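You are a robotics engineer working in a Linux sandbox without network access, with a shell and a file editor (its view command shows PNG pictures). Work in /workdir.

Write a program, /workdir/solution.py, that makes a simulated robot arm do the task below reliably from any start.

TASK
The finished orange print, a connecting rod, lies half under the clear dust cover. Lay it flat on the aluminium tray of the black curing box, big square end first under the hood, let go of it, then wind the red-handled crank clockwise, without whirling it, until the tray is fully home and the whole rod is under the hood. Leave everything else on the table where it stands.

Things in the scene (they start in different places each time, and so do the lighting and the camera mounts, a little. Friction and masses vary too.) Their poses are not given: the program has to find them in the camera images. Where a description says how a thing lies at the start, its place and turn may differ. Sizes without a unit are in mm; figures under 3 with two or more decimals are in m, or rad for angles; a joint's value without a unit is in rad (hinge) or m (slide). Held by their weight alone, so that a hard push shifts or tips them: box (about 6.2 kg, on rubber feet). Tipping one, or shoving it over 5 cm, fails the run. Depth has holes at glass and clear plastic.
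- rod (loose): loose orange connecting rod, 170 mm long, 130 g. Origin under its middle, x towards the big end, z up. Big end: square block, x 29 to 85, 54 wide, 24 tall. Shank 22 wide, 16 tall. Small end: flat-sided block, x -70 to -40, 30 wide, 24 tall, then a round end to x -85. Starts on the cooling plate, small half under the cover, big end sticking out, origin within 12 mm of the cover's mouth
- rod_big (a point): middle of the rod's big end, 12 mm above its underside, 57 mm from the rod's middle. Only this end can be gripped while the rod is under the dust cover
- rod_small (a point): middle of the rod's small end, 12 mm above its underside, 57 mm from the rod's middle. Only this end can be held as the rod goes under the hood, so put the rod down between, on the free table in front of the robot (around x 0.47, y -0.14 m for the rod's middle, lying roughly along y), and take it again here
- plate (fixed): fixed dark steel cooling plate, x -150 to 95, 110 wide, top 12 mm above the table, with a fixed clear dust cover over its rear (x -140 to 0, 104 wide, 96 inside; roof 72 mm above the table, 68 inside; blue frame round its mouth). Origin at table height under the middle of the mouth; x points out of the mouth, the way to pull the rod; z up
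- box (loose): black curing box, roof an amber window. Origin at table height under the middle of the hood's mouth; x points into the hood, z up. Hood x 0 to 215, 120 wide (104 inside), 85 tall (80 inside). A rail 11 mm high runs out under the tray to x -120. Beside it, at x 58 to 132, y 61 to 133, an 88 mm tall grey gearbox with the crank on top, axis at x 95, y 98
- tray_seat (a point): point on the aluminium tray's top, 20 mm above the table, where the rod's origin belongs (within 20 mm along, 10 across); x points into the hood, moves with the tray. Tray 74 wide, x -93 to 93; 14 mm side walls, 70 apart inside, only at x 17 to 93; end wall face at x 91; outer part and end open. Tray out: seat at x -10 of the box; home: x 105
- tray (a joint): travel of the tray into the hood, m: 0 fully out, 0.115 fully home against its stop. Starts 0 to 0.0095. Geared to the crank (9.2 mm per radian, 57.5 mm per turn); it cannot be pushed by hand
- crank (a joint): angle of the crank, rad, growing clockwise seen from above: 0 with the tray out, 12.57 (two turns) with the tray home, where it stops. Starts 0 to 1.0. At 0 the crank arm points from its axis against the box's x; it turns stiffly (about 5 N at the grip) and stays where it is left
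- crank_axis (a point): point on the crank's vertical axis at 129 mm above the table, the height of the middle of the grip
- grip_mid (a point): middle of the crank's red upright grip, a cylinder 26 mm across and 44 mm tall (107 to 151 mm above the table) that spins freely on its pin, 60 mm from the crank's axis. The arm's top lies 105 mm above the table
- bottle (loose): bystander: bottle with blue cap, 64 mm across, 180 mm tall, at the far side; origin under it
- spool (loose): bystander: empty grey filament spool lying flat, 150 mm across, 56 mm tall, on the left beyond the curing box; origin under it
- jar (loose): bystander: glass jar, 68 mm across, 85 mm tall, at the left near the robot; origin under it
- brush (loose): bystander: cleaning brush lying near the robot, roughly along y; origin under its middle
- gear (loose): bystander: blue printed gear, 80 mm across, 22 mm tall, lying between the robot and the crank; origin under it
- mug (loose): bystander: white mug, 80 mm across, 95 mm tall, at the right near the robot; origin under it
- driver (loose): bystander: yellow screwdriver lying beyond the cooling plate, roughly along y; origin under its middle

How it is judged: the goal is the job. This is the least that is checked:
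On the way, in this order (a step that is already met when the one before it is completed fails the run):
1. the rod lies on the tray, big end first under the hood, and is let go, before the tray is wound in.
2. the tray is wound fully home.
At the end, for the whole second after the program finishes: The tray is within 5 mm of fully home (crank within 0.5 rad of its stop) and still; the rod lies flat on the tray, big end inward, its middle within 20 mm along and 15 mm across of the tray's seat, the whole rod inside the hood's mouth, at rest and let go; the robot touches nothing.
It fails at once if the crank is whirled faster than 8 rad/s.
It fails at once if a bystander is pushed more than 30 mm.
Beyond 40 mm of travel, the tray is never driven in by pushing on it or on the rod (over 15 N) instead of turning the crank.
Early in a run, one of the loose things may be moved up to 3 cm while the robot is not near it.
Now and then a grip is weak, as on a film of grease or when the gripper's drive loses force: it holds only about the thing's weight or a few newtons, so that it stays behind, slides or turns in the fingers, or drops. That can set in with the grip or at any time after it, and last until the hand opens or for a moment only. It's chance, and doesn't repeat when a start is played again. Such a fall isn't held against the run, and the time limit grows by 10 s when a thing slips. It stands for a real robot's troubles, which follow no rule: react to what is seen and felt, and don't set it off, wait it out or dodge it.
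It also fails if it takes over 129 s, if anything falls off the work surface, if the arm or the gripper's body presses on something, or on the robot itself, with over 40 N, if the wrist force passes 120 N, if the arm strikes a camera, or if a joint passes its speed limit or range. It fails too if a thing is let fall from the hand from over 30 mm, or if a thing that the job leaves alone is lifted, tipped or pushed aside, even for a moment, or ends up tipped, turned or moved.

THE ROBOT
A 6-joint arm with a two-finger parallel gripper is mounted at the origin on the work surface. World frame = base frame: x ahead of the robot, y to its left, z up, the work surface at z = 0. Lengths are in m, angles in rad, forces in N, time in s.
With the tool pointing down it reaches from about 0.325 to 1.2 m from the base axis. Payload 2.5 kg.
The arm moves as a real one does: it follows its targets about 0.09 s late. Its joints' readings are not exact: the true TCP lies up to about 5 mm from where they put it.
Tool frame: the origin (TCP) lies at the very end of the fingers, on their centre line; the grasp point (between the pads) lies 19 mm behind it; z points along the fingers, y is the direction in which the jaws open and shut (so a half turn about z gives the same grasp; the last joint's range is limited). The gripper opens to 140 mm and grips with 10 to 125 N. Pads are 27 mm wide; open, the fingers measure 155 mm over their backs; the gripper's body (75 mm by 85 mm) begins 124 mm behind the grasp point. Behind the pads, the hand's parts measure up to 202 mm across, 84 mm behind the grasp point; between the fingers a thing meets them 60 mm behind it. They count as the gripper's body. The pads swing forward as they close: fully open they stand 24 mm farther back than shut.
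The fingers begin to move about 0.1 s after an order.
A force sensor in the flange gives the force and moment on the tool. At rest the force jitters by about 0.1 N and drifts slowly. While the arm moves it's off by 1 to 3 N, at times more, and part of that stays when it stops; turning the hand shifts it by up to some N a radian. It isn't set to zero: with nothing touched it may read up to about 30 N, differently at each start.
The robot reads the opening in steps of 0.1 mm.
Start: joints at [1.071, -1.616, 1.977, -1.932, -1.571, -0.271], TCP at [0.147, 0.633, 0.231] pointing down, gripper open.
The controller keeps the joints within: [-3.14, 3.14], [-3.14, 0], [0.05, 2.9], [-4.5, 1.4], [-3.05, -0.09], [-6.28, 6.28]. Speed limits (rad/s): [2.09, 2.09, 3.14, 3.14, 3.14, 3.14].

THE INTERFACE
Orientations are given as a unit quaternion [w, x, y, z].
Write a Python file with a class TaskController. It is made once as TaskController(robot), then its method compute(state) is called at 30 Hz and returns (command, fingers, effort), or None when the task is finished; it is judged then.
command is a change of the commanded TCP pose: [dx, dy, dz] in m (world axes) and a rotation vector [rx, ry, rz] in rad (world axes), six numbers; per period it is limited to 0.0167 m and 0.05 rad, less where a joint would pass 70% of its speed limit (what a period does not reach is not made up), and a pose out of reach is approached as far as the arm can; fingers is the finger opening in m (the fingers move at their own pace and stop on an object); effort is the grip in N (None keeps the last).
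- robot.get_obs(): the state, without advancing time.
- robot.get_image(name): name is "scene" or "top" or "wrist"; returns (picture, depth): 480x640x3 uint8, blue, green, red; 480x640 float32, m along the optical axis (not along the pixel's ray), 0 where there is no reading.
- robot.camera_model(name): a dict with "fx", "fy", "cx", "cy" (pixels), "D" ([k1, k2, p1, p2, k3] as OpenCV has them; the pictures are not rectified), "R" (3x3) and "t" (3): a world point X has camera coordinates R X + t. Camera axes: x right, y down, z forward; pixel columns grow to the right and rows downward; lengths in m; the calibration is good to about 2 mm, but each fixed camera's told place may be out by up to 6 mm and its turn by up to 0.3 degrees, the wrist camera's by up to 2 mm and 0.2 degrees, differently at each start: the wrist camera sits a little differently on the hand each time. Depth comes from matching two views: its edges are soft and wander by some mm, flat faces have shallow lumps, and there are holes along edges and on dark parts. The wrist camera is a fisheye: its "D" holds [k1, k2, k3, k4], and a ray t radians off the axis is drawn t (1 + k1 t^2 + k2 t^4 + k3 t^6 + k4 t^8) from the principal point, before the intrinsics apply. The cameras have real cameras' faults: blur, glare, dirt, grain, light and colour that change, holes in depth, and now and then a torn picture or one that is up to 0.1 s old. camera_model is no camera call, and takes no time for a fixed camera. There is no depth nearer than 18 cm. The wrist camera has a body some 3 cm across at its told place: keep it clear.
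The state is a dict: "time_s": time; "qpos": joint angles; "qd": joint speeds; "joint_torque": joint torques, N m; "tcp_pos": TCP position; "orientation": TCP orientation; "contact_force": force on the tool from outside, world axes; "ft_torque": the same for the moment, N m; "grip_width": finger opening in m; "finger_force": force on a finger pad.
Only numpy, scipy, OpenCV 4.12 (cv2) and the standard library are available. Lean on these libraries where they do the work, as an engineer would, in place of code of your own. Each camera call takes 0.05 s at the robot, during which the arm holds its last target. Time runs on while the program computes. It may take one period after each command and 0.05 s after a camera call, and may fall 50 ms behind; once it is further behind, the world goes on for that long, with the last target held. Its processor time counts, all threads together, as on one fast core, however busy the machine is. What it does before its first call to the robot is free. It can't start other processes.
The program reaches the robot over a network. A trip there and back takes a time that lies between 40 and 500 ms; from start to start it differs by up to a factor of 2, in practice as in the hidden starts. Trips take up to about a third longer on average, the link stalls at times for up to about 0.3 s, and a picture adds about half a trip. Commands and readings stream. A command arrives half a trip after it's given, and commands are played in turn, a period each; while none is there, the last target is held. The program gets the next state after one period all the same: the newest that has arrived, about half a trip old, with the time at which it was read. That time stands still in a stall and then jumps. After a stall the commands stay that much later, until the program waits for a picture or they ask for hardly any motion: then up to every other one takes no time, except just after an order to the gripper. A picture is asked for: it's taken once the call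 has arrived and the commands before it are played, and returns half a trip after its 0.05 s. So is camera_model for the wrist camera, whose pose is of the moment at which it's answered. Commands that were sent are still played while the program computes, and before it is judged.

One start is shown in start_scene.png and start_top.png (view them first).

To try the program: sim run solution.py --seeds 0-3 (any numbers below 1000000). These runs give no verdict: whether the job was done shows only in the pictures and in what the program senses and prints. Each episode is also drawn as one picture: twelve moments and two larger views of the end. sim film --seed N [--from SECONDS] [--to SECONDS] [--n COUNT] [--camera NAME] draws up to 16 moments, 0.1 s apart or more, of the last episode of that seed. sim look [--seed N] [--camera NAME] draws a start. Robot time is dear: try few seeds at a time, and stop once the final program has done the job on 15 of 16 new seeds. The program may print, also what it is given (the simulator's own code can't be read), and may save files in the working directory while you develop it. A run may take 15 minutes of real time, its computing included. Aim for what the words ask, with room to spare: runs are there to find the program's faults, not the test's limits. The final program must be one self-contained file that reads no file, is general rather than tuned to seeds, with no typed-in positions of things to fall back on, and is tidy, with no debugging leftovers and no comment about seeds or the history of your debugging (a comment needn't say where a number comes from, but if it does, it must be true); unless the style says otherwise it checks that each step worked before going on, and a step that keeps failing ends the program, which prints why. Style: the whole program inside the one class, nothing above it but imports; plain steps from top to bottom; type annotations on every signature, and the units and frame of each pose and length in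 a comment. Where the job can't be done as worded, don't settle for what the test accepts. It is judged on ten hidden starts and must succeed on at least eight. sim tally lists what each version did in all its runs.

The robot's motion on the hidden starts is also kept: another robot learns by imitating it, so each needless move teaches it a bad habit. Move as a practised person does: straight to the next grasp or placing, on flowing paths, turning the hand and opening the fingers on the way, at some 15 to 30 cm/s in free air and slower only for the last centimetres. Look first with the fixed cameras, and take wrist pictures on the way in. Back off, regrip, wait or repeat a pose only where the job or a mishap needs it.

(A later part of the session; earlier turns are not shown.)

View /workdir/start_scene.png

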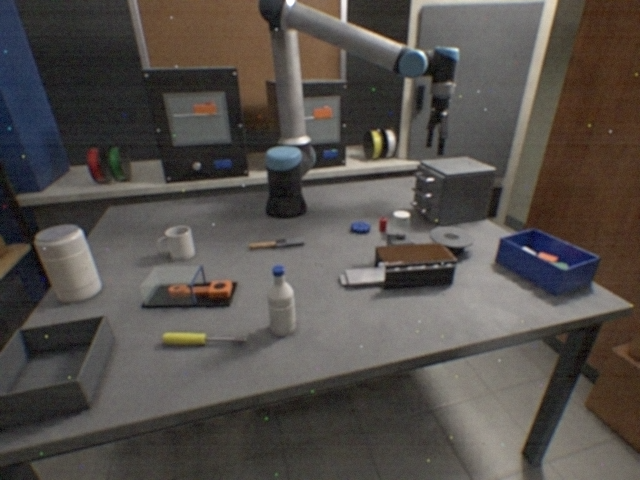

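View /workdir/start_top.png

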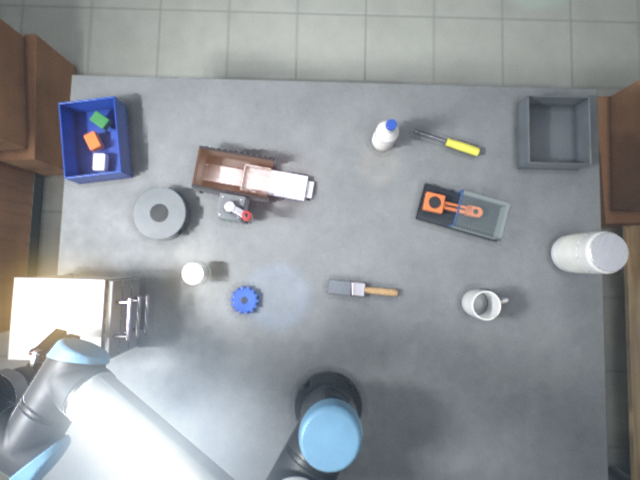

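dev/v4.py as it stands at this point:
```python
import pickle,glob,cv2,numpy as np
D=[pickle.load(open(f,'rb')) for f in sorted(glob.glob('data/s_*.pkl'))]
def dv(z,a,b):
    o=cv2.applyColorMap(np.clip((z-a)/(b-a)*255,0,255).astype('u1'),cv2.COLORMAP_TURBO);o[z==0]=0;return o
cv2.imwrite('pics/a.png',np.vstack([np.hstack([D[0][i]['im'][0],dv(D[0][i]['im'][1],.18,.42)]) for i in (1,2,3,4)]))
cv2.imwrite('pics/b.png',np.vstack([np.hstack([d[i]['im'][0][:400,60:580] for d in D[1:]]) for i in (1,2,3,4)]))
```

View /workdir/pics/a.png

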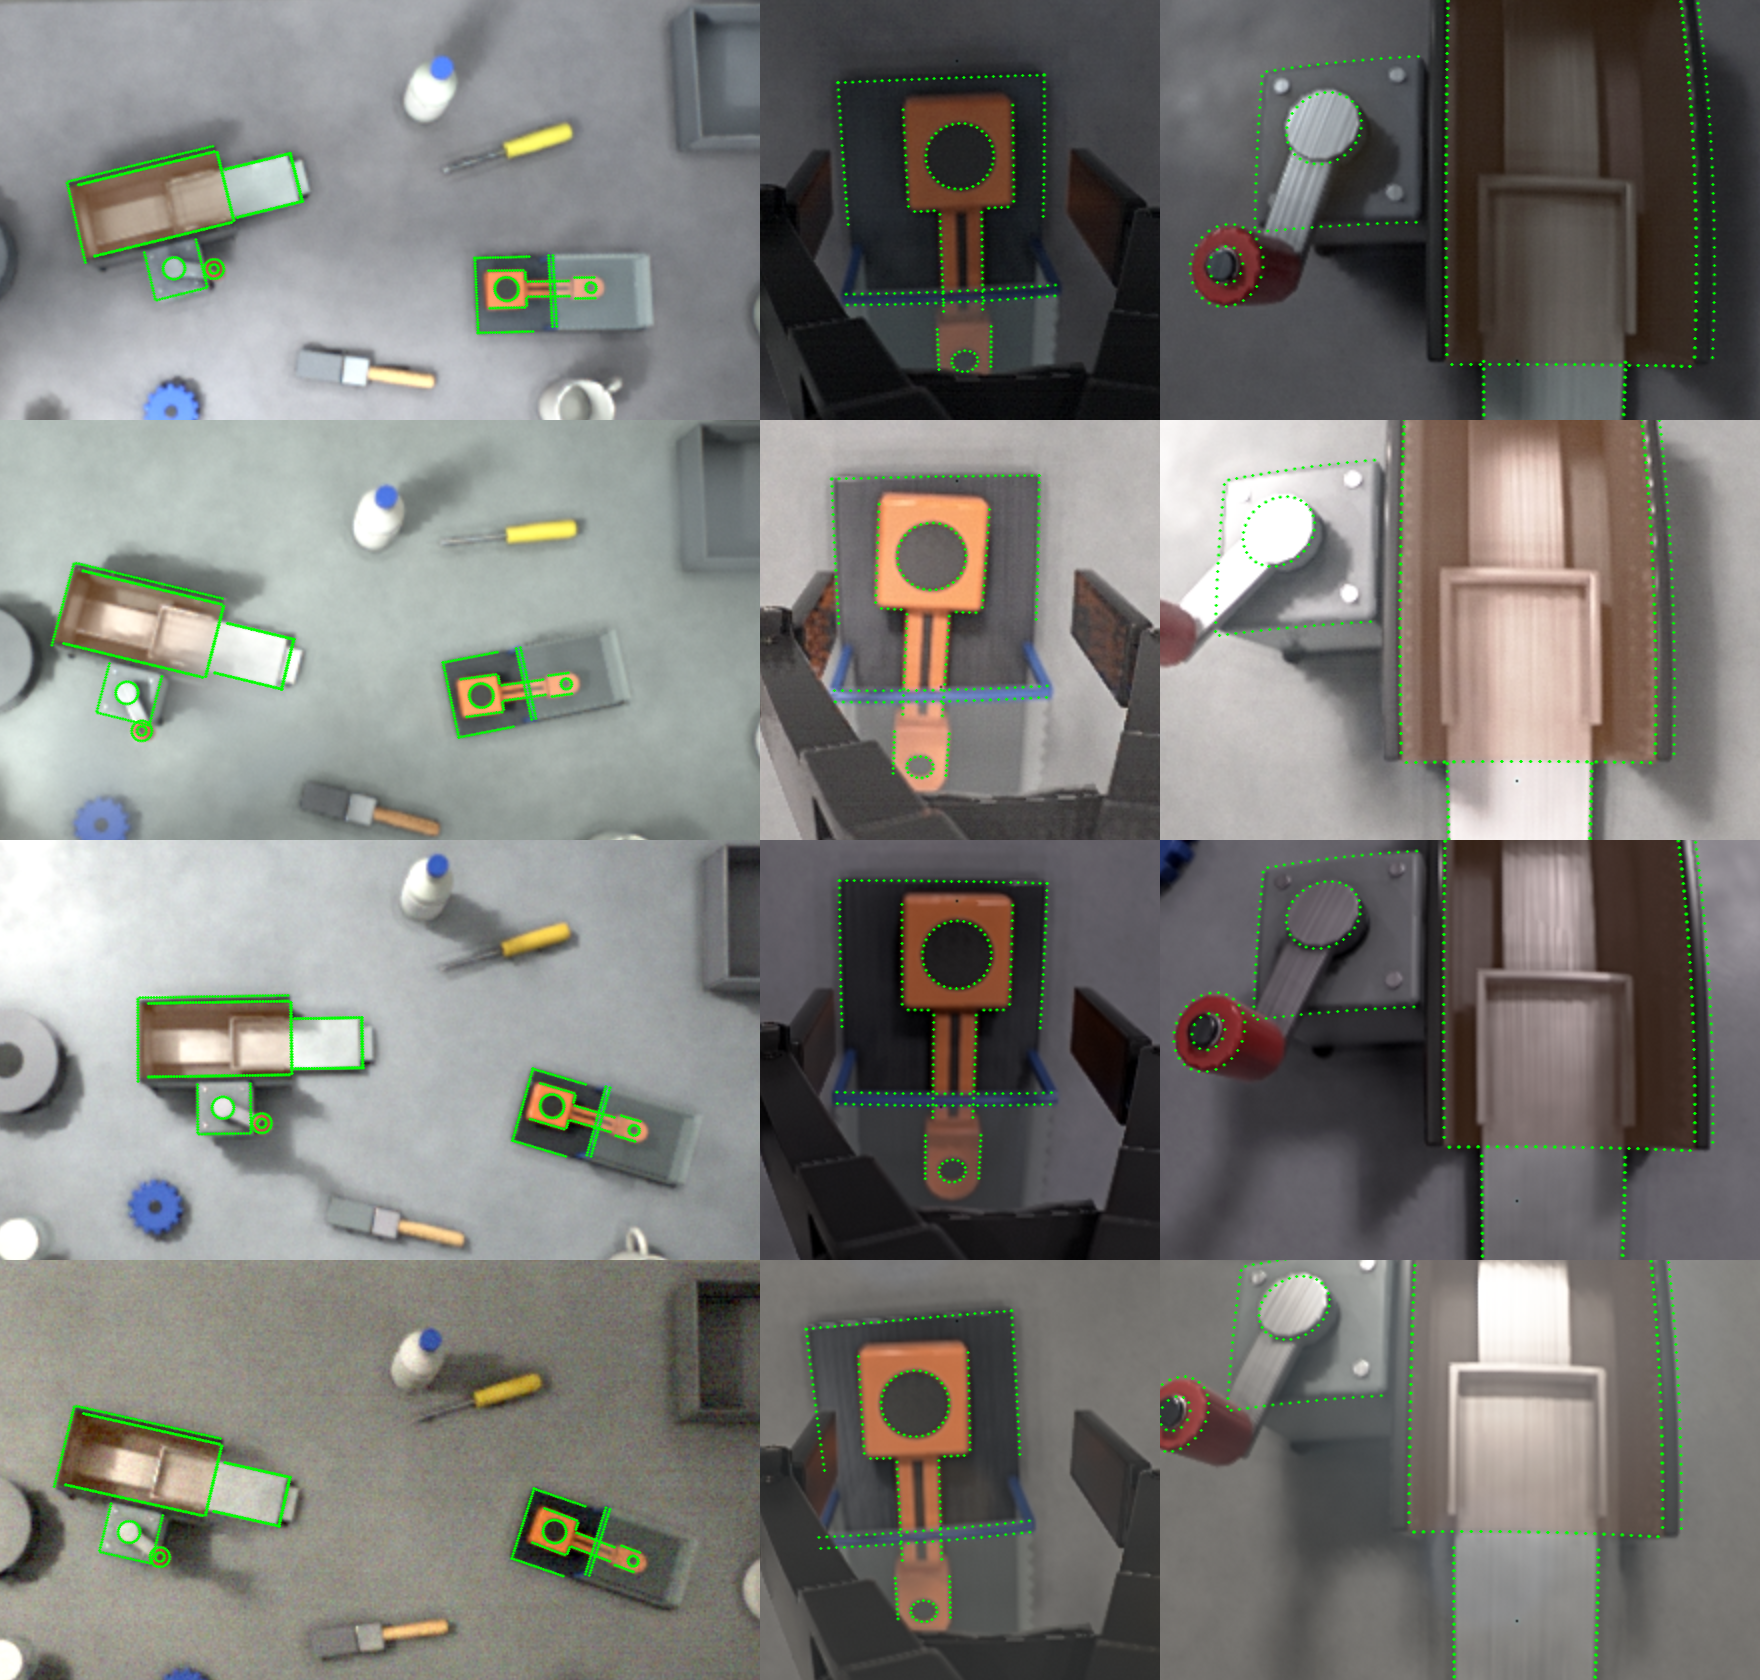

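```bash
cd /workdir; cat > dev/tail.py <<'E'


import pickle, time, sys
np.set_printoptions(precision=4,suppress=True,linewidth=200)
Base=TaskController
class Rec:
    def __init__(s,r): s.r=r; s.shots=[]; s.models={}
    def get_obs(s): return s.r.get_obs()
    def camera_model(s,n):
        m=s.r.camera_model(n); s.models[n]=(m,s.r.get_obs()); return m
    def get_image(s,n):
        im=s.r.get_image(n); s.shots.append(dict(n=n,im=im,o=s.r.get_obs(),notes=[])); return im
class TaskController(Base):
    def __init__(s,r):
        super().__init__(Rec(r)); s.log=[]; s.ph=None
    def search(s,view,layers,guess,reach,swing,cell):
        p,sc=super().search(view,layers,guess,reach,swing,cell)
        if cell<=(0.0015 if view.near else 0.0025) or (not view.near and cell==0.003 and layers[0][0]=='orange'):
            s.robot.shots[-1]['notes'].append((layers,p,sc,view.axes,view.place))
            print('   %.1f %s %s'%(s.state['time_s'],s.robot.shots[-1]['n'],layers[0][0]),p,'%.2f'%sc,'crank %.2f'%s.crank)
        return p,sc
    def compute(s,st):
        c=super().compute(st)
        g=s.steps;ph=[]
        while g is not None and g.gi_frame is not None: ph.append(g.gi_code.co_name); g=g.gi_yieldfrom
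        ph='/'.join(ph[2:])
        if ph!=s.ph and VERB: print('%.2f'%st['time_s'],ph,s.tcp(),'w %.4f'%st['grip_width'],st['contact_force'])
        s.ph=ph
        s.log.append((st,s.target.copy(),ph,s.crank))
        if c is None:
            name='/workdir/data/r_%d.pkl'%(time.time()*1000);print(name,'crank',s.crank)
            pickle.dump(dict(log=s.log,shots=s.robot.shots,models=s.robot.models),open(name,'wb'))
        return c
E
cat > dev/go.sh <<'E'
cd /workdir; (cat solution.py; echo "VERB=${2:-0}"; cat dev/tail.py $3) > dev/run.py; sim run dev/run.py --seeds $1
E
sh dev/go.sh 0-1 1
```

```text
seed 0: ran (28.42 s, 0.07 s of it while the program computed)
  peaks (forces smoothed over 0.04 s; joint_speed as a share of its limit): {'wrist_N': 40.3, 'joint_speed': 0.37}
  printed:
       0.3 top orange [ 0.5262 -0.2979  0.012   1.7011] 0.42 crank 0.00
       0.3 top blue [ 0.5323 -0.2954  0.      1.7558] 0.39 crank 0.00
       0.3 top amber [0.5923 0.1324 0.     1.3241] 0.29 crank 0.00
       0.3 top red [0.4675 0.2214 0.     1.3241] 0.41 crank 0.00
       0.3 top red [0.4674 0.2214 0.     1.3241] 0.32 crank 0.00
    0.00 look_at_rod/move [0.1474 0.6331 0.2312 1.342 ] w 0.1400 [ 2.285   4.0006 -6.6761]
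       4.7 wrist orange [ 0.5265 -0.3023  0.0124  1.7054] 0.29 crank 0.85
       4.7 wrist blue [ 0.5334 -0.3015  0.      1.7725] 0.42 crank 0.85
    4.30 pull_out/take_rod/move [ 0.5201 -0.2513  0.103   1.701 ] w 0.0820 [ 0.8564  2.5023 -7.3291]
    5.95 pull_out/take_rod/close [ 0.5187 -0.2457  0.0217  1.7054] w 0.0820 [ 0.4606  3.9893 -7.0103]
    6.44 pull_out/move [ 0.5191 -0.2461  0.0167  1.7054] w 0.0521 [ 0.3545  3.8703 -2.6259]
    8.78 pull_out/release [ 0.4612 -0.0429  0.0097  1.5484] w 0.0521 [ 1.7393  4.1353 -8.0751]
    9.14 look_at_rod/move [ 0.4619 -0.0433  0.0045  1.5483] w 0.0640 [ 0.5425  4.4106 -6.7304]
       10.7 wrist orange [ 0.4611 -0.1016  0.0004  1.5427] 0.34 crank 0.85
    10.34 put_on_tray/take_rod/move [ 0.4587 -0.157   0.0893  1.5482] w 0.0580 [ 0.4146  2.6941 -7.0012]
    11.78 put_on_tray/take_rod [ 0.4593 -0.1585  0.0108  1.5426] w 0.0580 [ 0.933   4.1104 -6.9205]
       12.2 top amber [0.5955 0.117  0.     1.3273] 0.31 crank 0.85
       12.2 top red [0.4702 0.2049 0.     1.3273] 0.42 crank 0.85
       12.2 top red [0.4701 0.2049 0.     1.3273] 0.33 crank 0.85
    11.81 put_on_tray/take_rod/close [ 0.4595 -0.1586  0.0043  1.5427] w 0.0580 [ 0.7507  4.1477 -7.095 ]
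    12.25 put_on_tray/move [ 0.4598 -0.1588  0.0046  1.5427] w 0.0281 [ 1.2297  4.0014 -4.2092]
       14.0 wrist orange [0.5688 0.0079 0.0387 1.3317] 0.40 crank 0.84
       14.0 wrist amber [0.5948 0.1132 0.     1.3273] 0.12 crank 0.84
    15.34 put_on_tray/release [0.5788 0.051  0.0307 1.3276] w 0.0281 [ 1.9265  4.2289 -8.4283]
    15.70 check_tray/move [0.5793 0.0511 0.0243 1.3274] w 0.0400 [ 2.2336  4.312  -6.5198]
       17.2 wrist amber [0.5953 0.1143 0.     1.3289] 0.42 crank 0.84
       17.2 wrist red [0.4702 0.2032 0.     1.3289] 0.18 crank 0.84
       17.2 wrist orange [0.5946 0.1067 0.02   1.3337] 0.27 crank 0.86
    16.87 move [0.544  0.0537 0.1596 1.3273] w 0.0541 [ 2.4317  3.6271 -5.3869]
    18.69 close [0.4693 0.2028 0.1263 1.3289] w 0.0541 [ 1.9487  4.1755 -6.9569]
    19.16 turn_crank [0.4693 0.2028 0.1201 1.3289] w 0.0244 [-5.1649  2.1542  3.2095]
    25.33 release [0.5039 0.1709 0.1202 1.3286] w 0.0242 [ 6.3407 -0.273  -9.1557]
    25.70 move [0.5036 0.1711 0.12   1.3288] w 0.0383 [ 2.3601  3.9211 -6.5675]
       26.9 wrist amber [0.5883 0.1147 0.     1.3379] 0.40 crank 12.64
       26.9 wrist red [0.5055 0.1719 0.     1.3379] 0.50 crank 12.64
    Done: the tray is home with the rod under the hood.
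    26.66  [0.4989 0.1516 0.1895 1.3287] w 0.0539 [ 1.9962  4.8471 -5.6901]
    /workdir/data/r_1799220139876.pkl crank 12.494456877530503
seed 1: ran (29.12 s, 0.07 s of it while the program computed)
  peaks (forces smoothed over 0.04 s; joint_speed as a share of its limit): {'wrist_N': 31.76, 'joint_speed': 0.39}
  printed:
       0.3 top orange [ 0.4919 -0.328   0.012   1.5672] 0.42 crank 0.00
       0.3 top blue [ 0.4861 -0.3268  0.      1.5764] 0.28 crank 0.00
       0.3 top amber [0.6418 0.1297 0.     1.7952] 0.33 crank 0.00
       0.3 top red [0.5188 0.1419 0.     1.7952] 0.47 crank 0.00
       0.3 top red [0.5187 0.1419 0.     1.7952] 0.37 crank 0.00
    0.00 look_at_rod/move [0.1474 0.6331 0.2312 1.342 ] w 0.1400 [ 0.4877 -4.0928 -1.729 ]
       4.7 wrist orange [ 0.4962 -0.3361  0.0123  1.5728] 0.40 crank 0.33
       4.7 wrist blue [ 0.4894 -0.3372  0.      1.5733] 0.31 crank 0.33
    4.36 pull_out/take_rod/move [ 0.4921 -0.281   0.1032  1.5671] w 0.0820 [ 2.7017 -4.6105 -1.4835]
    6.01 pull_out/take_rod/close [ 0.4959 -0.279   0.0222  1.5728] w 0.0820 [ 1.1519 -3.1471 -1.8495]
    6.51 pull_out/move [ 0.4964 -0.2794  0.0167  1.5728] w 0.0521 [ 2.2487 -3.5727  2.2451]
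    8.88 pull_out/release [ 0.4734 -0.0632  0.0098  1.6843] w 0.0521 [ 1.4894 -3.1063 -3.29  ]
    9.24 look_at_rod/move [ 0.474  -0.0636  0.0045  1.6843] w 0.0640 [ 1.469  -2.4551 -1.8069]
       10.8 wrist orange [ 0.4798 -0.1217  0.0004  1.6965] 0.46 crank 0.33
    10.45 put_on_tray/take_rod/move [ 0.4865 -0.1767  0.0897  1.6842] w 0.0580 [ 1.9656 -4.2046 -0.0767]
    11.87 put_on_tray/take_rod [ 0.4868 -0.1781  0.011   1.6965] w 0.0580 [ 1.383  -2.8622 -1.869 ]
       12.3 top amber [0.6652 0.1203 0.     1.7933] 0.34 crank 0.33
       12.3 top red [0.5428 0.132  0.     1.7933] 0.43 crank 0.33
       12.3 top red [0.5429 0.1321 0.     1.7933] 0.33 crank 0.33
    11.90 put_on_tray/take_rod/close [ 0.487  -0.1782  0.0043  1.6965] w 0.0580 [ 1.6786 -2.4824 -1.4886]
    12.35 put_on_tray/move [ 0.4873 -0.1785  0.0046  1.6965] w 0.0281 [ 2.6715 -3.6597  2.8795]
       14.7 wrist orange [0.6885 0.0103 0.0392 1.7854] 0.52 crank 0.32
       14.7 wrist amber [0.671  0.1131 0.     1.7971] 0.15 crank 0.32
    15.94 put_on_tray/release [0.6878 0.0465 0.0302 1.7974] w 0.0281 [ 2.3259 -2.5503 -2.9872]
    16.31 check_tray/move [0.6883 0.0465 0.0245 1.7971] w 0.0400 [ 1.7595 -2.1041 -1.8125]
       17.8 wrist amber [0.6712 0.114  0.     1.7941] 0.42 crank 0.32
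       17.8 wrist red [0.5489 0.126  0.     1.7941] 0.45 crank 0.32
       17.8 wrist orange [0.6752 0.1019 0.02   1.7847] 0.36 crank 0.32
    17.48 move [0.6526 0.0371 0.1595 1.7971] w 0.0541 [ 1.6484 -2.7324 -0.4426]
    19.21 close [0.5487 0.1253 0.1254 1.7941] w 0.0541 [ 1.7865 -2.5421 -1.8386]
    19.68 turn_crank [0.549  0.1253 0.1202 1.7941] w 0.0242 [ 0.0554 -1.064   2.781 ]
    26.04 release [0.5677 0.1255 0.1202 1.7939] w 0.0242 [ 7.4942 -4.3256 -4.056 ]
    26.40 move [0.5673 0.1256 0.1201 1.794 ] w 0.0362 [ 2.1283 -2.1968 -2.0146]
       27.7 wrist amber [0.669  0.1137 0.     1.7984] 0.40 crank 12.64
       27.7 wrist red [0.5662 0.1272 0.     1.7984] 0.57 crank 12.64
    Done: the tray is home with the rod under the hood.
    27.37  [0.5718 0.106  0.1893 1.794 ] w 0.0539 [ 1.7022 -2.7952 -1.0369]
    /workdir/data/r_1799220139564.pkl crank 12.549810693603039
seed 0 drawn, picture: /workdir/pics/film_12_0.png
seed 1 drawn, picture: /workdir/pics/film_12_1.png
2 run
```

View /workdir/pics/film_12_0.png

```bash
cd /workdir; cat > dev/cr.py <<'E'
import pickle,sys,numpy as np
np.set_printoptions(precision=1,suppress=True,linewidth=200)
d=pickle.load(open(sys.argv[1],'rb'));L=d['log']
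i0=[i for i,l in enumerate(L) if l[2]=='turn_crank']
f0=L[i0[0]-16][0]['contact_force']
P=np.array([L[i][1][:2] for i in i0]);c=np.linalg.lstsq(np.c_[2*P,np.ones(len(P))],(P**2).sum(1),rcond=None)[0][:2]
for i in i0[::int(sys.argv[2])]+list(range(i0[-1]-8,i0[-1]+8)):
    st,t,ph,cr=L[i];r=st['tcp_pos'][:2]-c;u=r/np.linalg.norm(r);tg=np.array([u[1],-u[0]]);f=st['contact_force']-f0
    print('%.2f cr %.2f R %.1f Rc %.1f Fr %.1f Ft %.1f Fz %.1f w %.1f ff %.1f'%(st['time_s'],cr,np.linalg.norm(r)*1e3,np.linalg.norm(t[:2]-c)*1e3,f[:2]@u,f[:2]@tg,f[2],st['grip_width']*1e3,st['finger_force']))
E
python3 dev/cr.py data/r_1799220139876.pkl 4;python3 dev/cr.py data/r_1799220139564.pkl 4
cat > dev/sh.py <<'E'
import pickle,sys,numpy as np,cv2
sys.path.insert(0,'/workdir')
rows=[]
for f in sys.argv[1:]:
  d=pickle.load(open(f,'rb'));ims=[]
  for s in d['shots']:
    if s['n']!='wrist': continue
    m=d['models'][s['n']][0];K=np.array([[m['fx'],0,m['cx']],[0,m['fy'],m['cy']],[0,0,1]])
    im=cv2.normalize(s['im'][0],None,0,255,cv2.NORM_MINMAX)
    for layers,p,sc,ax,pl in s['notes']:
        T=np.array([[np.cos(p[3]),-np.sin(p[3])],[np.sin(p[3]),np.cos(p[3])]])
        for cue,z,e in layers:
            X=(np.c_[e[:,:2]@T.T+p[:2],np.full(len(e),z+p[2])]-pl)@ax
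            for u in cv2.fisheye.projectPoints(X[None],np.zeros(3),np.zeros(3),K,m['D'])[0][0]:
                if 0<=u[0]<639 and 0<=u[1]<479: im[int(u[1]+.5),int(u[0]+.5)]=(0,255,0)
    im=im[:400,150:510].copy();cv2.putText(im,'%.1f'%s['o']['time_s'],(5,20),0,.6,(0,255,255),2);ims.append(im)
  while len(ims)%5: ims.append(ims[0]*0)
  rows+=[np.hstack(ims[i:i+5]) for i in range(0,len(ims),5)]
cv2.imwrite('pics/a.png',np.vstack(rows))
E
python3 dev/sh.py data/r_1799220139876.pkl data/r_1799220139564.pkl
```

View /workdir/pics/a.png

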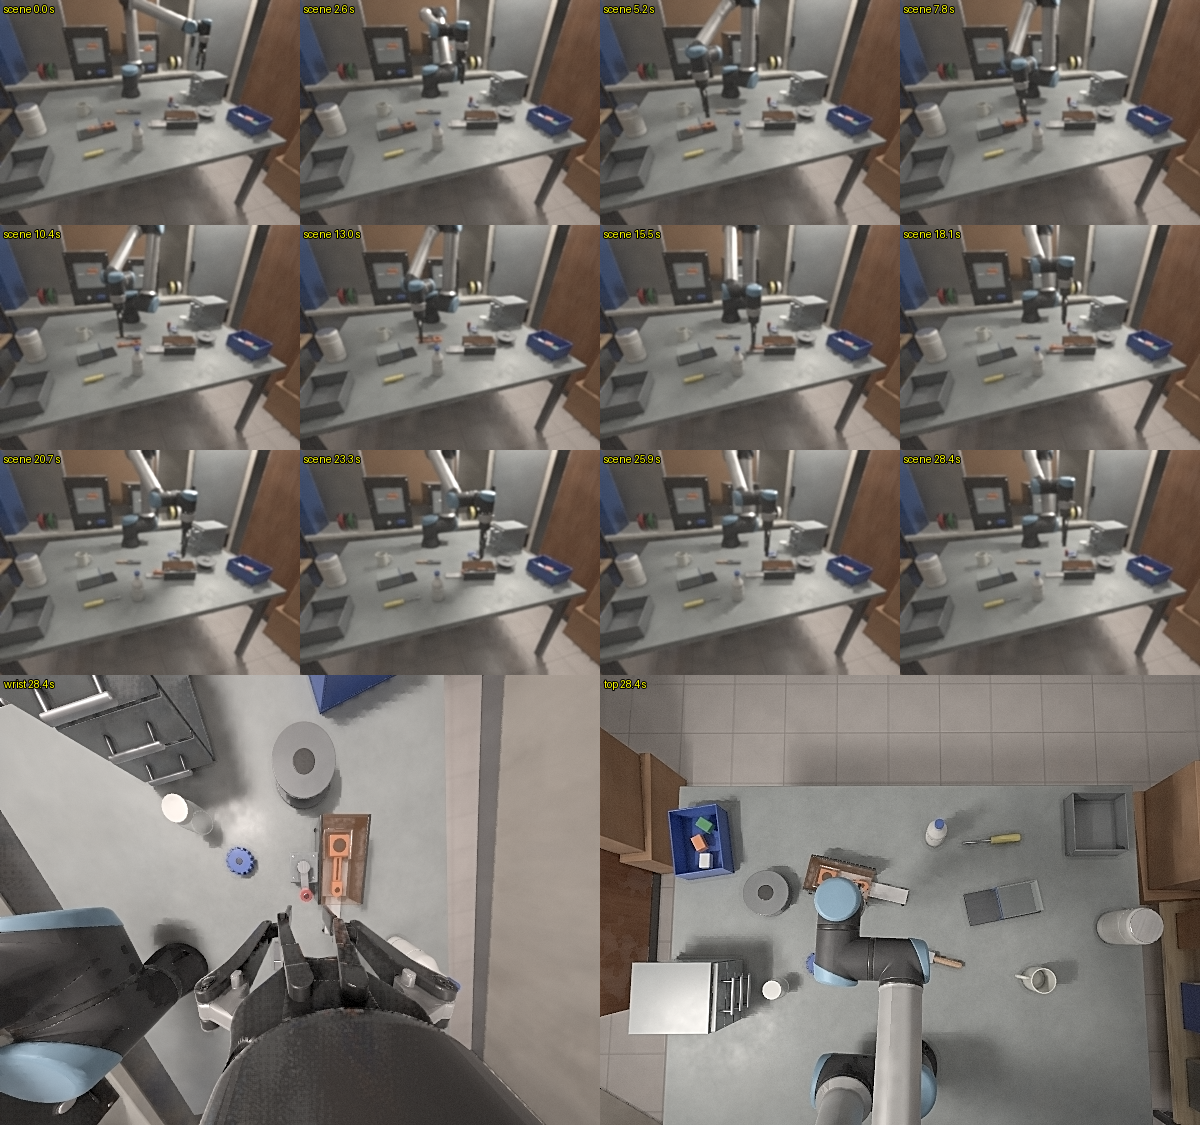

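```text
19.16 cr 0.86 R 58.5 Rc 58.5 Fr 7.3 Ft 0.5 Fz 11.0 w 24.4 ff 30.4
19.29 cr 0.86 R 58.6 Rc 58.6 Fr 6.3 Ft 0.1 Fz 9.1 w 24.4 ff 30.3
19.42 cr 0.86 R 58.6 Rc 58.7 Fr 6.0 Ft -0.6 Fz 9.1 w 24.4 ff 30.3
19.56 cr 0.91 R 58.6 Rc 58.7 Fr 4.3 Ft -6.9 Fz 6.1 w 24.4 ff 30.0
19.69 cr 1.07 R 58.6 Rc 58.9 Fr 6.8 Ft -7.5 Fz 8.0 w 24.4 ff 30.2
19.83 cr 1.35 R 58.7 Rc 59.2 Fr 11.4 Ft -7.1 Fz 11.4 w 24.4 ff 30.6
19.97 cr 1.69 R 59.1 Rc 59.7 Fr 12.9 Ft -7.1 Fz 13.5 w 24.2 ff 30.7
20.10 cr 2.04 R 59.7 Rc 60.0 Fr 12.1 Ft -6.8 Fz 10.4 w 24.2 ff 30.5
20.23 cr 2.39 R 60.2 Rc 60.2 Fr 12.6 Ft -6.4 Fz 5.9 w 24.2 ff 30.2
20.37 cr 2.73 R 60.6 Rc 60.2 Fr 12.6 Ft -5.8 Fz 2.4 w 24.2 ff 29.8
20.50 cr 3.07 R 60.7 Rc 60.1 Fr 14.0 Ft -5.4 Fz -3.3 w 24.2 ff 29.3
20.62 cr 3.40 R 60.8 Rc 59.9 Fr 16.0 Ft -4.1 Fz -8.8 w 24.2 ff 29.5
20.76 cr 3.75 R 60.6 Rc 59.6 Fr 17.4 Ft -4.7 Fz -13.1 w 24.2 ff 29.6
20.89 cr 4.10 R 60.4 Rc 59.1 Fr 18.9 Ft -3.5 Fz -16.1 w 24.2 ff 29.7
21.02 cr 4.45 R 60.2 Rc 58.5 Fr 18.7 Ft -4.4 Fz -17.2 w 24.2 ff 29.8
21.16 cr 4.80 R 59.8 Rc 57.9 Fr 18.9 Ft -4.5 Fz -17.1 w 24.2 ff 29.9
21.29 cr 5.15 R 59.5 Rc 57.4 Fr 18.0 Ft -5.2 Fz -15.9 w 24.2 ff 30.0
21.43 cr 5.49 R 59.0 Rc 56.9 Fr 18.6 Ft -5.9 Fz -13.0 w 24.2 ff 30.3
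21.57 cr 5.86 R 58.6 Rc 56.6 Fr 20.4 Ft -5.8 Fz -8.1 w 24.2 ff 30.7
21.70 cr 6.20 R 58.1 Rc 56.6 Fr 23.8 Ft -5.7 Fz -0.7 w 24.2 ff 31.2
21.82 cr 6.52 R 57.8 Rc 56.9 Fr 26.6 Ft -7.1 Fz 7.7 w 24.2 ff 32.0
21.96 cr 6.87 R 57.6 Rc 57.4 Fr 29.2 Ft -6.2 Fz 18.7 w 24.2 ff 33.0
22.09 cr 7.22 R 57.7 Rc 57.9 Fr 30.8 Ft -7.4 Fz 26.7 w 24.2 ff 33.9
22.23 cr 7.60 R 58.1 Rc 58.3 Fr 27.8 Ft -7.3 Fz 26.8 w 24.2 ff 34.1
22.37 cr 7.95 R 58.6 Rc 58.5 Fr 23.3 Ft -5.7 Fz 21.3 w 24.2 ff 33.7
22.49 cr 8.27 R 59.2 Rc 58.6 Fr 21.0 Ft -6.9 Fz 16.3 w 24.2 ff 33.3
22.62 cr 8.61 R 59.7 Rc 58.5 Fr 20.8 Ft -7.0 Fz 10.9 w 24.2 ff 32.8
22.77 cr 8.97 R 60.0 Rc 58.5 Fr 23.5 Ft -6.1 Fz 5.2 w 24.2 ff 32.2
22.89 cr 9.30 R 60.0 Rc 58.4 Fr 23.8 Ft -4.7 Fz -3.2 w 24.2 ff 31.5
23.02 cr 9.64 R 59.4 Rc 58.0 Fr 19.5 Ft -5.7 Fz -8.8 w 24.2 ff 31.0
23.17 cr 10.01 R 59.0 Rc 57.6 Fr 18.5 Ft -5.7 Fz -12.1 w 24.2 ff 30.7
23.30 cr 10.36 R 58.5 Rc 57.3 Fr 18.4 Ft -4.9 Fz -13.9 w 24.2 ff 30.6
23.42 cr 10.67 R 58.2 Rc 57.0 Fr 18.4 Ft -5.5 Fz -15.9 w 24.2 ff 30.6
23.57 cr 11.06 R 57.8 Rc 56.9 Fr 19.3 Ft -5.6 Fz -17.8 w 24.2 ff 30.6
23.69 cr 11.39 R 57.7 Rc 57.1 Fr 17.6 Ft -5.0 Fz -15.8 w 24.2 ff 30.8
23.82 cr 11.73 R 57.7 Rc 57.5 Fr 18.3 Ft -7.6 Fz -13.0 w 24.2 ff 31.0
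23.97 cr 12.04 R 58.0 Rc 58.0 Fr 17.9 Ft -6.9 Fz -10.1 w 24.2 ff 31.3
24.10 cr 12.25 R 58.5 Rc 58.7 Fr 17.5 Ft -7.5 Fz -6.3 w 24.2 ff 31.6
24.23 cr 12.39 R 59.1 Rc 59.4 Fr 18.9 Ft -8.2 Fz -3.2 w 24.2 ff 31.8
24.36 cr 12.46 R 59.6 Rc 60.2 Fr 17.4 Ft -7.6 Fz -1.8 w 24.2 ff 31.9
24.50 cr 12.49 R 60.1 Rc 60.8 Fr 13.0 Ft -6.8 Fz -1.7 w 24.2 ff 32.0
24.62 cr 12.52 R 60.6 Rc 61.1 Fr 8.5 Ft -6.9 Fz -1.2 w 24.2 ff 32.0
24.77 cr 12.56 R 61.0 Rc 61.2 Fr 5.6 Ft -5.7 Fz -1.5 w 24.2 ff 32.0
24.90 cr 12.59 R 61.2 Rc 61.3 Fr 4.4 Ft -5.9 Fz -1.3 w 24.2 ff 32.0
25.02 cr 12.62 R 61.4 Rc 61.4 Fr 4.9 Ft -6.6 Fz -1.3 w 24.2 ff 32.0
25.17 cr 12.64 R 61.5 Rc 61.4 Fr 4.3 Ft -6.3 Fz -1.3 w 24.2 ff 32.0
25.28 cr 12.64 R 61.6 Rc 61.5 Fr 4.3 Ft -6.2 Fz -1.1 w 24.2 ff 32.0
25.02 cr 12.62 R 61.4 Rc 61.4 Fr 4.9 Ft -6.6 Fz -1.3 w 24.2 ff 32.0
25.06 cr 12.63 R 61.4 Rc 61.4 Fr 5.1 Ft -6.2 Fz -0.7 w 24.2 ff 32.0
25.09 cr 12.64 R 61.5 Rc 61.4 Fr 4.7 Ft -6.1 Fz -1.1 w 24.2 ff 32.0
25.12 cr 12.64 R 61.5 Rc 61.4 Fr 4.7 Ft -6.2 Fz -1.0 w 24.2 ff 32.0
25.17 cr 12.64 R 61.5 Rc 61.4 Fr 4.3 Ft -6.3 Fz -1.3 w 24.2 ff 32.0
25.20 cr 12.64 R 61.5 Rc 61.5 Fr 4.3 Ft -6.3 Fz -1.2 w 24.2 ff 32.0
25.23 cr 12.64 R 61.5 Rc 61.5 Fr 4.3 Ft -6.4 Fz -1.3 w 24.2 ff 32.0
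25.27 cr 12.64 R 61.6 Rc 61.5 Fr 4.2 Ft -6.3 Fz -1.4 w 24.2 ff 32.0
25.28 cr 12.64 R 61.6 Rc 61.5 Fr 4.3 Ft -6.2 Fz -1.1 w 24.2 ff 32.0
25.33 cr 12.64 R 61.6 Rc 61.5 Fr 3.9 Ft -6.1 Fz -1.3 w 24.2 ff 32.0
25.35 cr 12.64 R 61.6 Rc 61.5 Fr 4.0 Ft -6.0 Fz -1.3 w 24.2 ff 32.0
25.39 cr 12.64 R 61.6 Rc 61.5 Fr 3.7 Ft -6.2 Fz -1.3 w 24.2 ff 32.0
25.43 cr 12.64 R 61.6 Rc 61.5 Fr 3.5 Ft -6.1 Fz -1.5 w 24.2 ff 32.0
25.47 cr 12.64 R 61.6 Rc 61.5 Fr 3.3 Ft -6.2 Fz -1.3 w 24.2 ff 32.0
25.50 cr 12.64 R 61.6 Rc 61.5 Fr 3.0 Ft -6.0 Fz -1.3 w 24.2 ff 32.0
25.53 cr 12.64 R 61.7 Rc 61.5 Fr 3.0 Ft -6.0 Fz -1.1 w 24.2 ff 32.0
19.68 cr 0.32 R 59.9 Rc 60.0 Fr -1.8 Ft 1.6 Fz 5.2 w 24.2 ff 30.5
19.80 cr 0.32 R 59.9 Rc 60.1 Fr -1.7 Ft 0.9 Fz 4.5 w 24.2 ff 30.4
19.94 cr 0.32 R 59.9 Rc 60.2 Fr -2.1 Ft -1.1 Fz 3.3 w 24.2 ff 30.3
20.07 cr 0.37 R 59.9 Rc 60.4 Fr -2.9 Ft -5.0 Fz -0.5 w 24.2 ff 30.1
20.20 cr 0.52 R 59.8 Rc 60.5 Fr -5.0 Ft -5.5 Fz -0.1 w 24.2 ff 30.1
20.32 cr 0.77 R 59.6 Rc 60.6 Fr -5.4 Ft -6.1 Fz -1.7 w 24.2 ff 30.1
20.47 cr 1.12 R 59.4 Rc 60.5 Fr -7.6 Ft -5.6 Fz -2.4 w 24.2 ff 30.1
20.60 cr 1.47 R 59.3 Rc 60.5 Fr -7.6 Ft -5.0 Fz -2.8 w 24.2 ff 30.0
20.73 cr 1.79 R 59.3 Rc 60.4 Fr -7.2 Ft -5.0 Fz -1.6 w 24.2 ff 30.1
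20.88 cr 2.19 R 59.6 Rc 60.5 Fr -2.8 Ft -5.9 Fz 1.9 w 24.2 ff 30.4
21.00 cr 2.51 R 59.8 Rc 60.6 Fr 1.0 Ft -4.2 Fz 5.0 w 24.2 ff 30.7
21.14 cr 2.88 R 60.2 Rc 60.7 Fr 3.8 Ft -4.7 Fz 4.5 w 24.2 ff 30.7
21.27 cr 3.23 R 60.5 Rc 60.7 Fr 6.1 Ft -4.7 Fz 3.5 w 24.2 ff 30.6
21.40 cr 3.55 R 60.7 Rc 60.7 Fr 6.2 Ft -5.4 Fz 1.7 w 24.2 ff 30.4
21.53 cr 3.90 R 60.8 Rc 60.5 Fr 8.9 Ft -6.0 Fz -1.2 w 24.2 ff 30.1
21.68 cr 4.27 R 60.8 Rc 60.3 Fr 10.3 Ft -5.7 Fz -4.4 w 24.2 ff 29.9
21.80 cr 4.60 R 60.7 Rc 60.1 Fr 11.1 Ft -6.1 Fz -6.5 w 24.2 ff 29.8
21.94 cr 4.97 R 60.6 Rc 59.7 Fr 11.5 Ft -5.9 Fz -9.3 w 24.2 ff 29.8
22.07 cr 5.29 R 60.4 Rc 59.2 Fr 11.9 Ft -6.4 Fz -9.5 w 24.2 ff 29.7
22.21 cr 5.66 R 60.1 Rc 58.8 Fr 10.9 Ft -6.3 Fz -8.7 w 24.2 ff 29.8
22.33 cr 5.99 R 59.9 Rc 58.3 Fr 10.7 Ft -6.1 Fz -6.6 w 24.2 ff 29.9
22.48 cr 6.35 R 59.5 Rc 58.0 Fr 12.0 Ft -6.5 Fz -3.8 w 24.2 ff 30.1
22.61 cr 6.70 R 59.0 Rc 57.9 Fr 13.9 Ft -5.8 Fz 0.7 w 24.2 ff 30.6
22.73 cr 7.02 R 58.7 Rc 57.9 Fr 17.3 Ft -6.0 Fz 6.5 w 24.2 ff 31.2
22.86 cr 7.34 R 58.3 Rc 58.1 Fr 18.8 Ft -5.3 Fz 14.8 w 24.2 ff 32.0
23.00 cr 7.72 R 58.2 Rc 58.4 Fr 21.7 Ft -4.6 Fz 22.3 w 24.2 ff 32.8
23.13 cr 8.07 R 58.3 Rc 58.6 Fr 21.2 Ft -5.0 Fz 22.4 w 24.2 ff 33.0
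23.27 cr 8.44 R 58.7 Rc 58.7 Fr 18.2 Ft -4.8 Fz 19.9 w 24.2 ff 32.5
23.40 cr 8.77 R 59.1 Rc 58.7 Fr 16.2 Ft -5.5 Fz 15.6 w 24.2 ff 32.1
23.54 cr 9.13 R 59.5 Rc 58.6 Fr 17.7 Ft -5.0 Fz 11.4 w 24.2 ff 31.7
23.68 cr 9.48 R 59.7 Rc 58.5 Fr 19.8 Ft -5.5 Fz 6.9 w 24.2 ff 31.3
23.80 cr 9.80 R 59.8 Rc 58.5 Fr 22.2 Ft -5.2 Fz 0.5 w 24.2 ff 30.7
23.93 cr 10.14 R 59.8 Rc 58.6 Fr 23.2 Ft -5.4 Fz -6.8 w 24.2 ff 30.2
24.07 cr 10.52 R 59.4 Rc 58.4 Fr 21.1 Ft -6.1 Fz -10.1 w 24.2 ff 30.2
24.21 cr 10.86 R 59.4 Rc 58.2 Fr 20.4 Ft -6.0 Fz -12.8 w 24.2 ff 30.1
24.34 cr 11.21 R 59.2 Rc 58.0 Fr 20.1 Ft -5.1 Fz -14.4 w 24.2 ff 30.1
24.47 cr 11.54 R 59.0 Rc 58.1 Fr 18.6 Ft -6.3 Fz -14.3 w 24.2 ff 30.1
24.61 cr 11.89 R 58.9 Rc 58.3 Fr 16.4 Ft -6.5 Fz -12.6 w 24.2 ff 30.2
24.73 cr 12.13 R 59.1 Rc 58.7 Fr 16.0 Ft -6.6 Fz -11.0 w 24.2 ff 30.3
24.87 cr 12.32 R 59.4 Rc 59.3 Fr 16.1 Ft -5.9 Fz -8.3 w 24.2 ff 30.5
25.00 cr 12.43 R 59.7 Rc 59.9 Fr 14.4 Ft -6.0 Fz -6.6 w 24.2 ff 30.7
25.13 cr 12.47 R 60.0 Rc 60.3 Fr 9.5 Ft -6.2 Fz -4.7 w 24.2 ff 30.8
25.27 cr 12.51 R 60.3 Rc 60.5 Fr 5.6 Ft -5.9 Fz -3.0 w 24.2 ff 30.9
25.40 cr 12.54 R 60.5 Rc 60.5 Fr 2.7 Ft -5.4 Fz -2.1 w 24.2 ff 31.0
25.53 cr 12.57 R 60.7 Rc 60.4 Fr 1.7 Ft -5.8 Fz -2.2 w 24.2 ff 31.1
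25.68 cr 12.61 R 60.7 Rc 60.4 Fr 2.0 Ft -5.9 Fz -2.0 w 24.2 ff 31.0
25.80 cr 12.63 R 60.7 Rc 60.4 Fr 2.8 Ft -5.4 Fz -1.6 w 24.2 ff 31.0
25.93 cr 12.64 R 60.7 Rc 60.5 Fr 2.4 Ft -5.6 Fz -1.6 w 24.2 ff 31.0
25.73 cr 12.62 R 60.7 Rc 60.4 Fr 2.8 Ft -6.0 Fz -1.7 w 24.2 ff 31.0
25.76 cr 12.63 R 60.7 Rc 60.4 Fr 2.8 Ft -5.6 Fz -1.7 w 24.2 ff 31.0
25.80 cr 12.63 R 60.7 Rc 60.4 Fr 2.8 Ft -5.4 Fz -1.6 w 24.2 ff 31.0
25.83 cr 12.64 R 60.7 Rc 60.4 Fr 2.8 Ft -5.6 Fz -1.5 w 24.2 ff 31.0
25.87 cr 12.64 R 60.7 Rc 60.5 Fr 2.4 Ft -5.5 Fz -1.9 w 24.2 ff 31.0
25.90 cr 12.64 R 60.7 Rc 60.5 Fr 2.5 Ft -5.6 Fz -1.7 w 24.2 ff 31.0
25.93 cr 12.64 R 60.7 Rc 60.5 Fr 2.4 Ft -5.6 Fz -1.6 w 24.2 ff 31.0
25.98 cr 12.64 R 60.7 Rc 60.5 Fr 2.4 Ft -5.7 Fz -2.0 w 24.2 ff 31.0
26.01 cr 12.64 R 60.7 Rc 60.5 Fr 2.3 Ft -5.6 Fz -1.9 w 24.2 ff 31.0
26.04 cr 12.64 R 60.7 Rc 60.5 Fr 2.5 Ft -5.6 Fz -1.7 w 24.2 ff 31.0
26.07 cr 12.64 R 60.7 Rc 60.5 Fr 2.3 Ft -5.5 Fz -1.7 w 24.2 ff 31.0
26.09 cr 12.64 R 60.7 Rc 60.5 Fr 2.4 Ft -5.6 Fz -1.6 w 24.2 ff 31.1
26.13 cr 12.64 R 60.7 Rc 60.5 Fr 2.2 Ft -5.5 Fz -1.8 w 24.2 ff 31.1
26.17 cr 12.64 R 60.7 Rc 60.5 Fr 2.1 Ft -5.5 Fz -1.7 w 24.2 ff 31.1
26.21 cr 12.64 R 60.7 Rc 60.5 Fr 2.0 Ft -5.8 Fz -1.7 w 24.2 ff 31.1
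26.24 cr 12.64 R 60.7 Rc 60.5 Fr 2.0 Ft -5.7 Fz -1.8 w 24.2 ff 31.1
```

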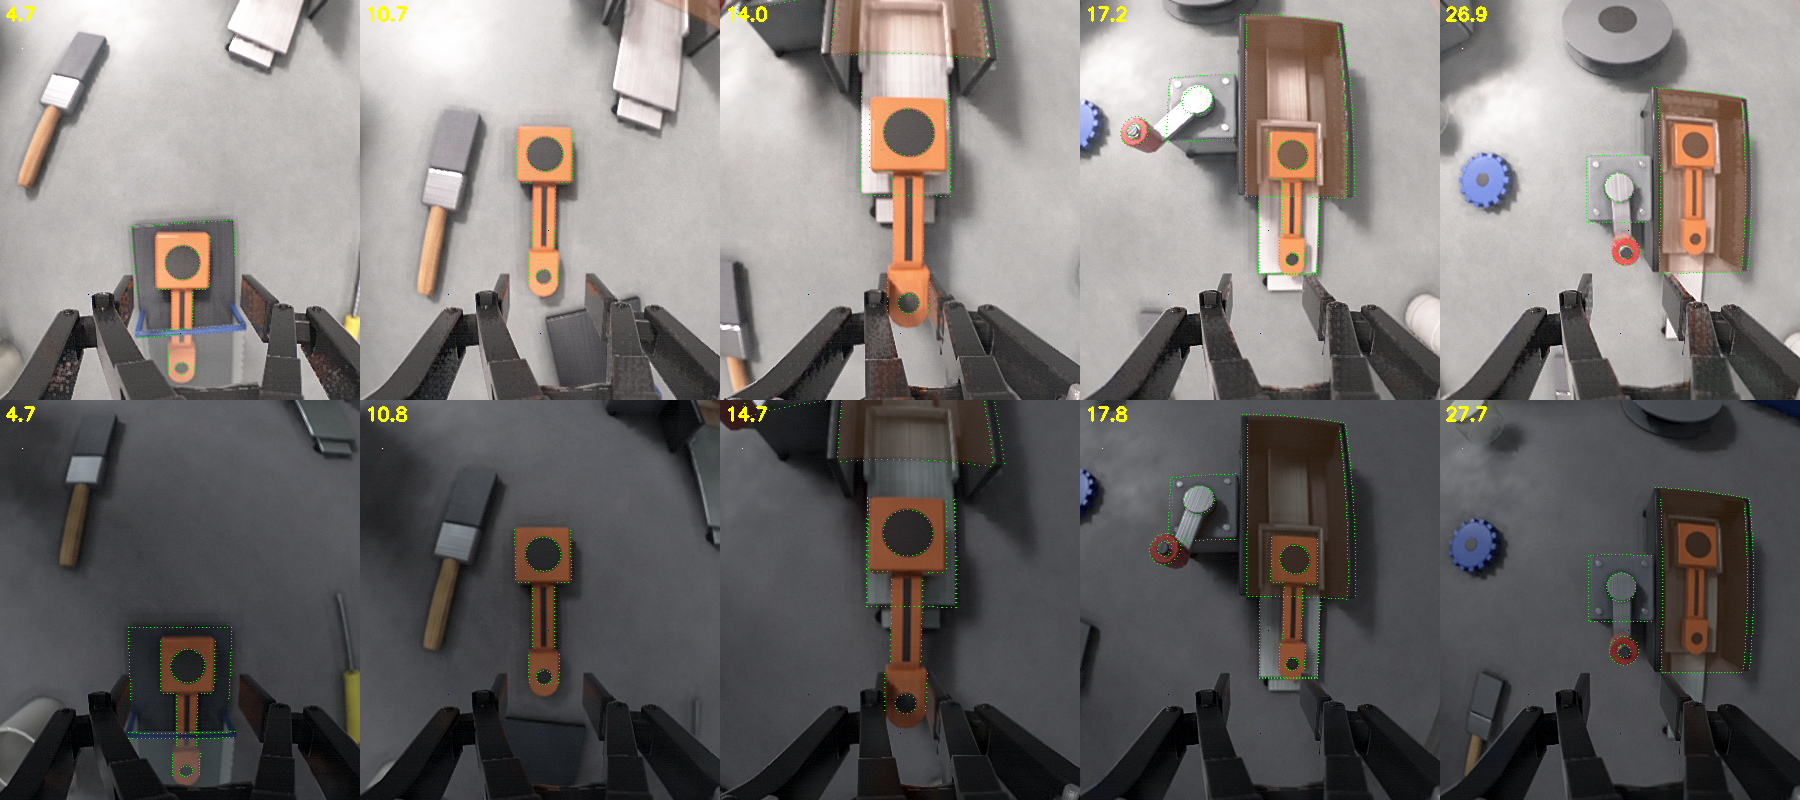

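```bash
cd /workdir; cat > dev/k.py <<'E'
import pickle,sys,numpy as np
for f in sys.argv[1:]:
  L=pickle.load(open(f,'rb'))['log']
  i0=[i for i,l in enumerate(L) if l[2]=='turn_crank']
  f0=L[i0[0]-16][0]['contact_force']
  P=np.array([L[i][0]['tcp_pos'][:2] for i in i0]);F=np.array([L[i][0]['contact_force']-f0 for i in i0]);cr=np.array([L[i][3] for i in i0])
  c=np.linalg.lstsq(np.c_[2*P,np.ones(len(P))],(P**2).sum(1),rcond=None)[0][:2]
  r=P-c;R=np.linalg.norm(r,axis=1);u=r/R[:,None];Fr=(F[:,:2]*u).sum(1)
  for k in (cr<7,cr>6,cr>0):
    A=np.c_[u,np.ones(len(u)),-Fr][k];s=np.linalg.lstsq(A,R[k],rcond=None)[0];print(s*1000,(A@s-R[k]).std()*1000)
    A=np.c_[u,-Fr][k];s=np.linalg.lstsq(A,R[k]-.06,rcond=None)[0];print('   ',s*1000,(A@s-R[k]+.06).std()*1000)
E
python3 dev/k.py data/r_1799220139876.pkl data/r_1799220139564.pkl
```

```text
[6.79200448e-01 8.05182887e-01 5.99680159e+01 3.20268955e-02] 0.06660579196880949
    [0.68909249 0.79994947 0.03385037] 0.06727355506208474
[-1.07367166  0.35480001 62.43643756  0.17416607] 0.45291793127563246
    [-0.77713505 -0.27759432  0.06304289] 0.8673817018549543
[ 0.19761809  0.21955134 61.00251406  0.0980617 ] 0.8891090209554992
    [0.07367214 0.07584596 0.04661521] 0.9537819057473794
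[4.06300297e-01 3.75444107e-01 6.02150104e+01 3.85342293e-02] 0.12269704879137511
    [0.19353393 0.3064027  0.01640438] 0.16267796713391844
[-0.08574224  0.52798073 61.3933888   0.1211773 ] 0.2614569188609451
    [-0.02162034 -0.04625143  0.04540227] 0.4610793780852704
[2.89833604e-01 2.69601718e-01 6.03123877e+01 5.83110051e-02] 0.40066213202794937
    [0.20826685 0.13808074 0.04024814] 0.4286072222898206
```

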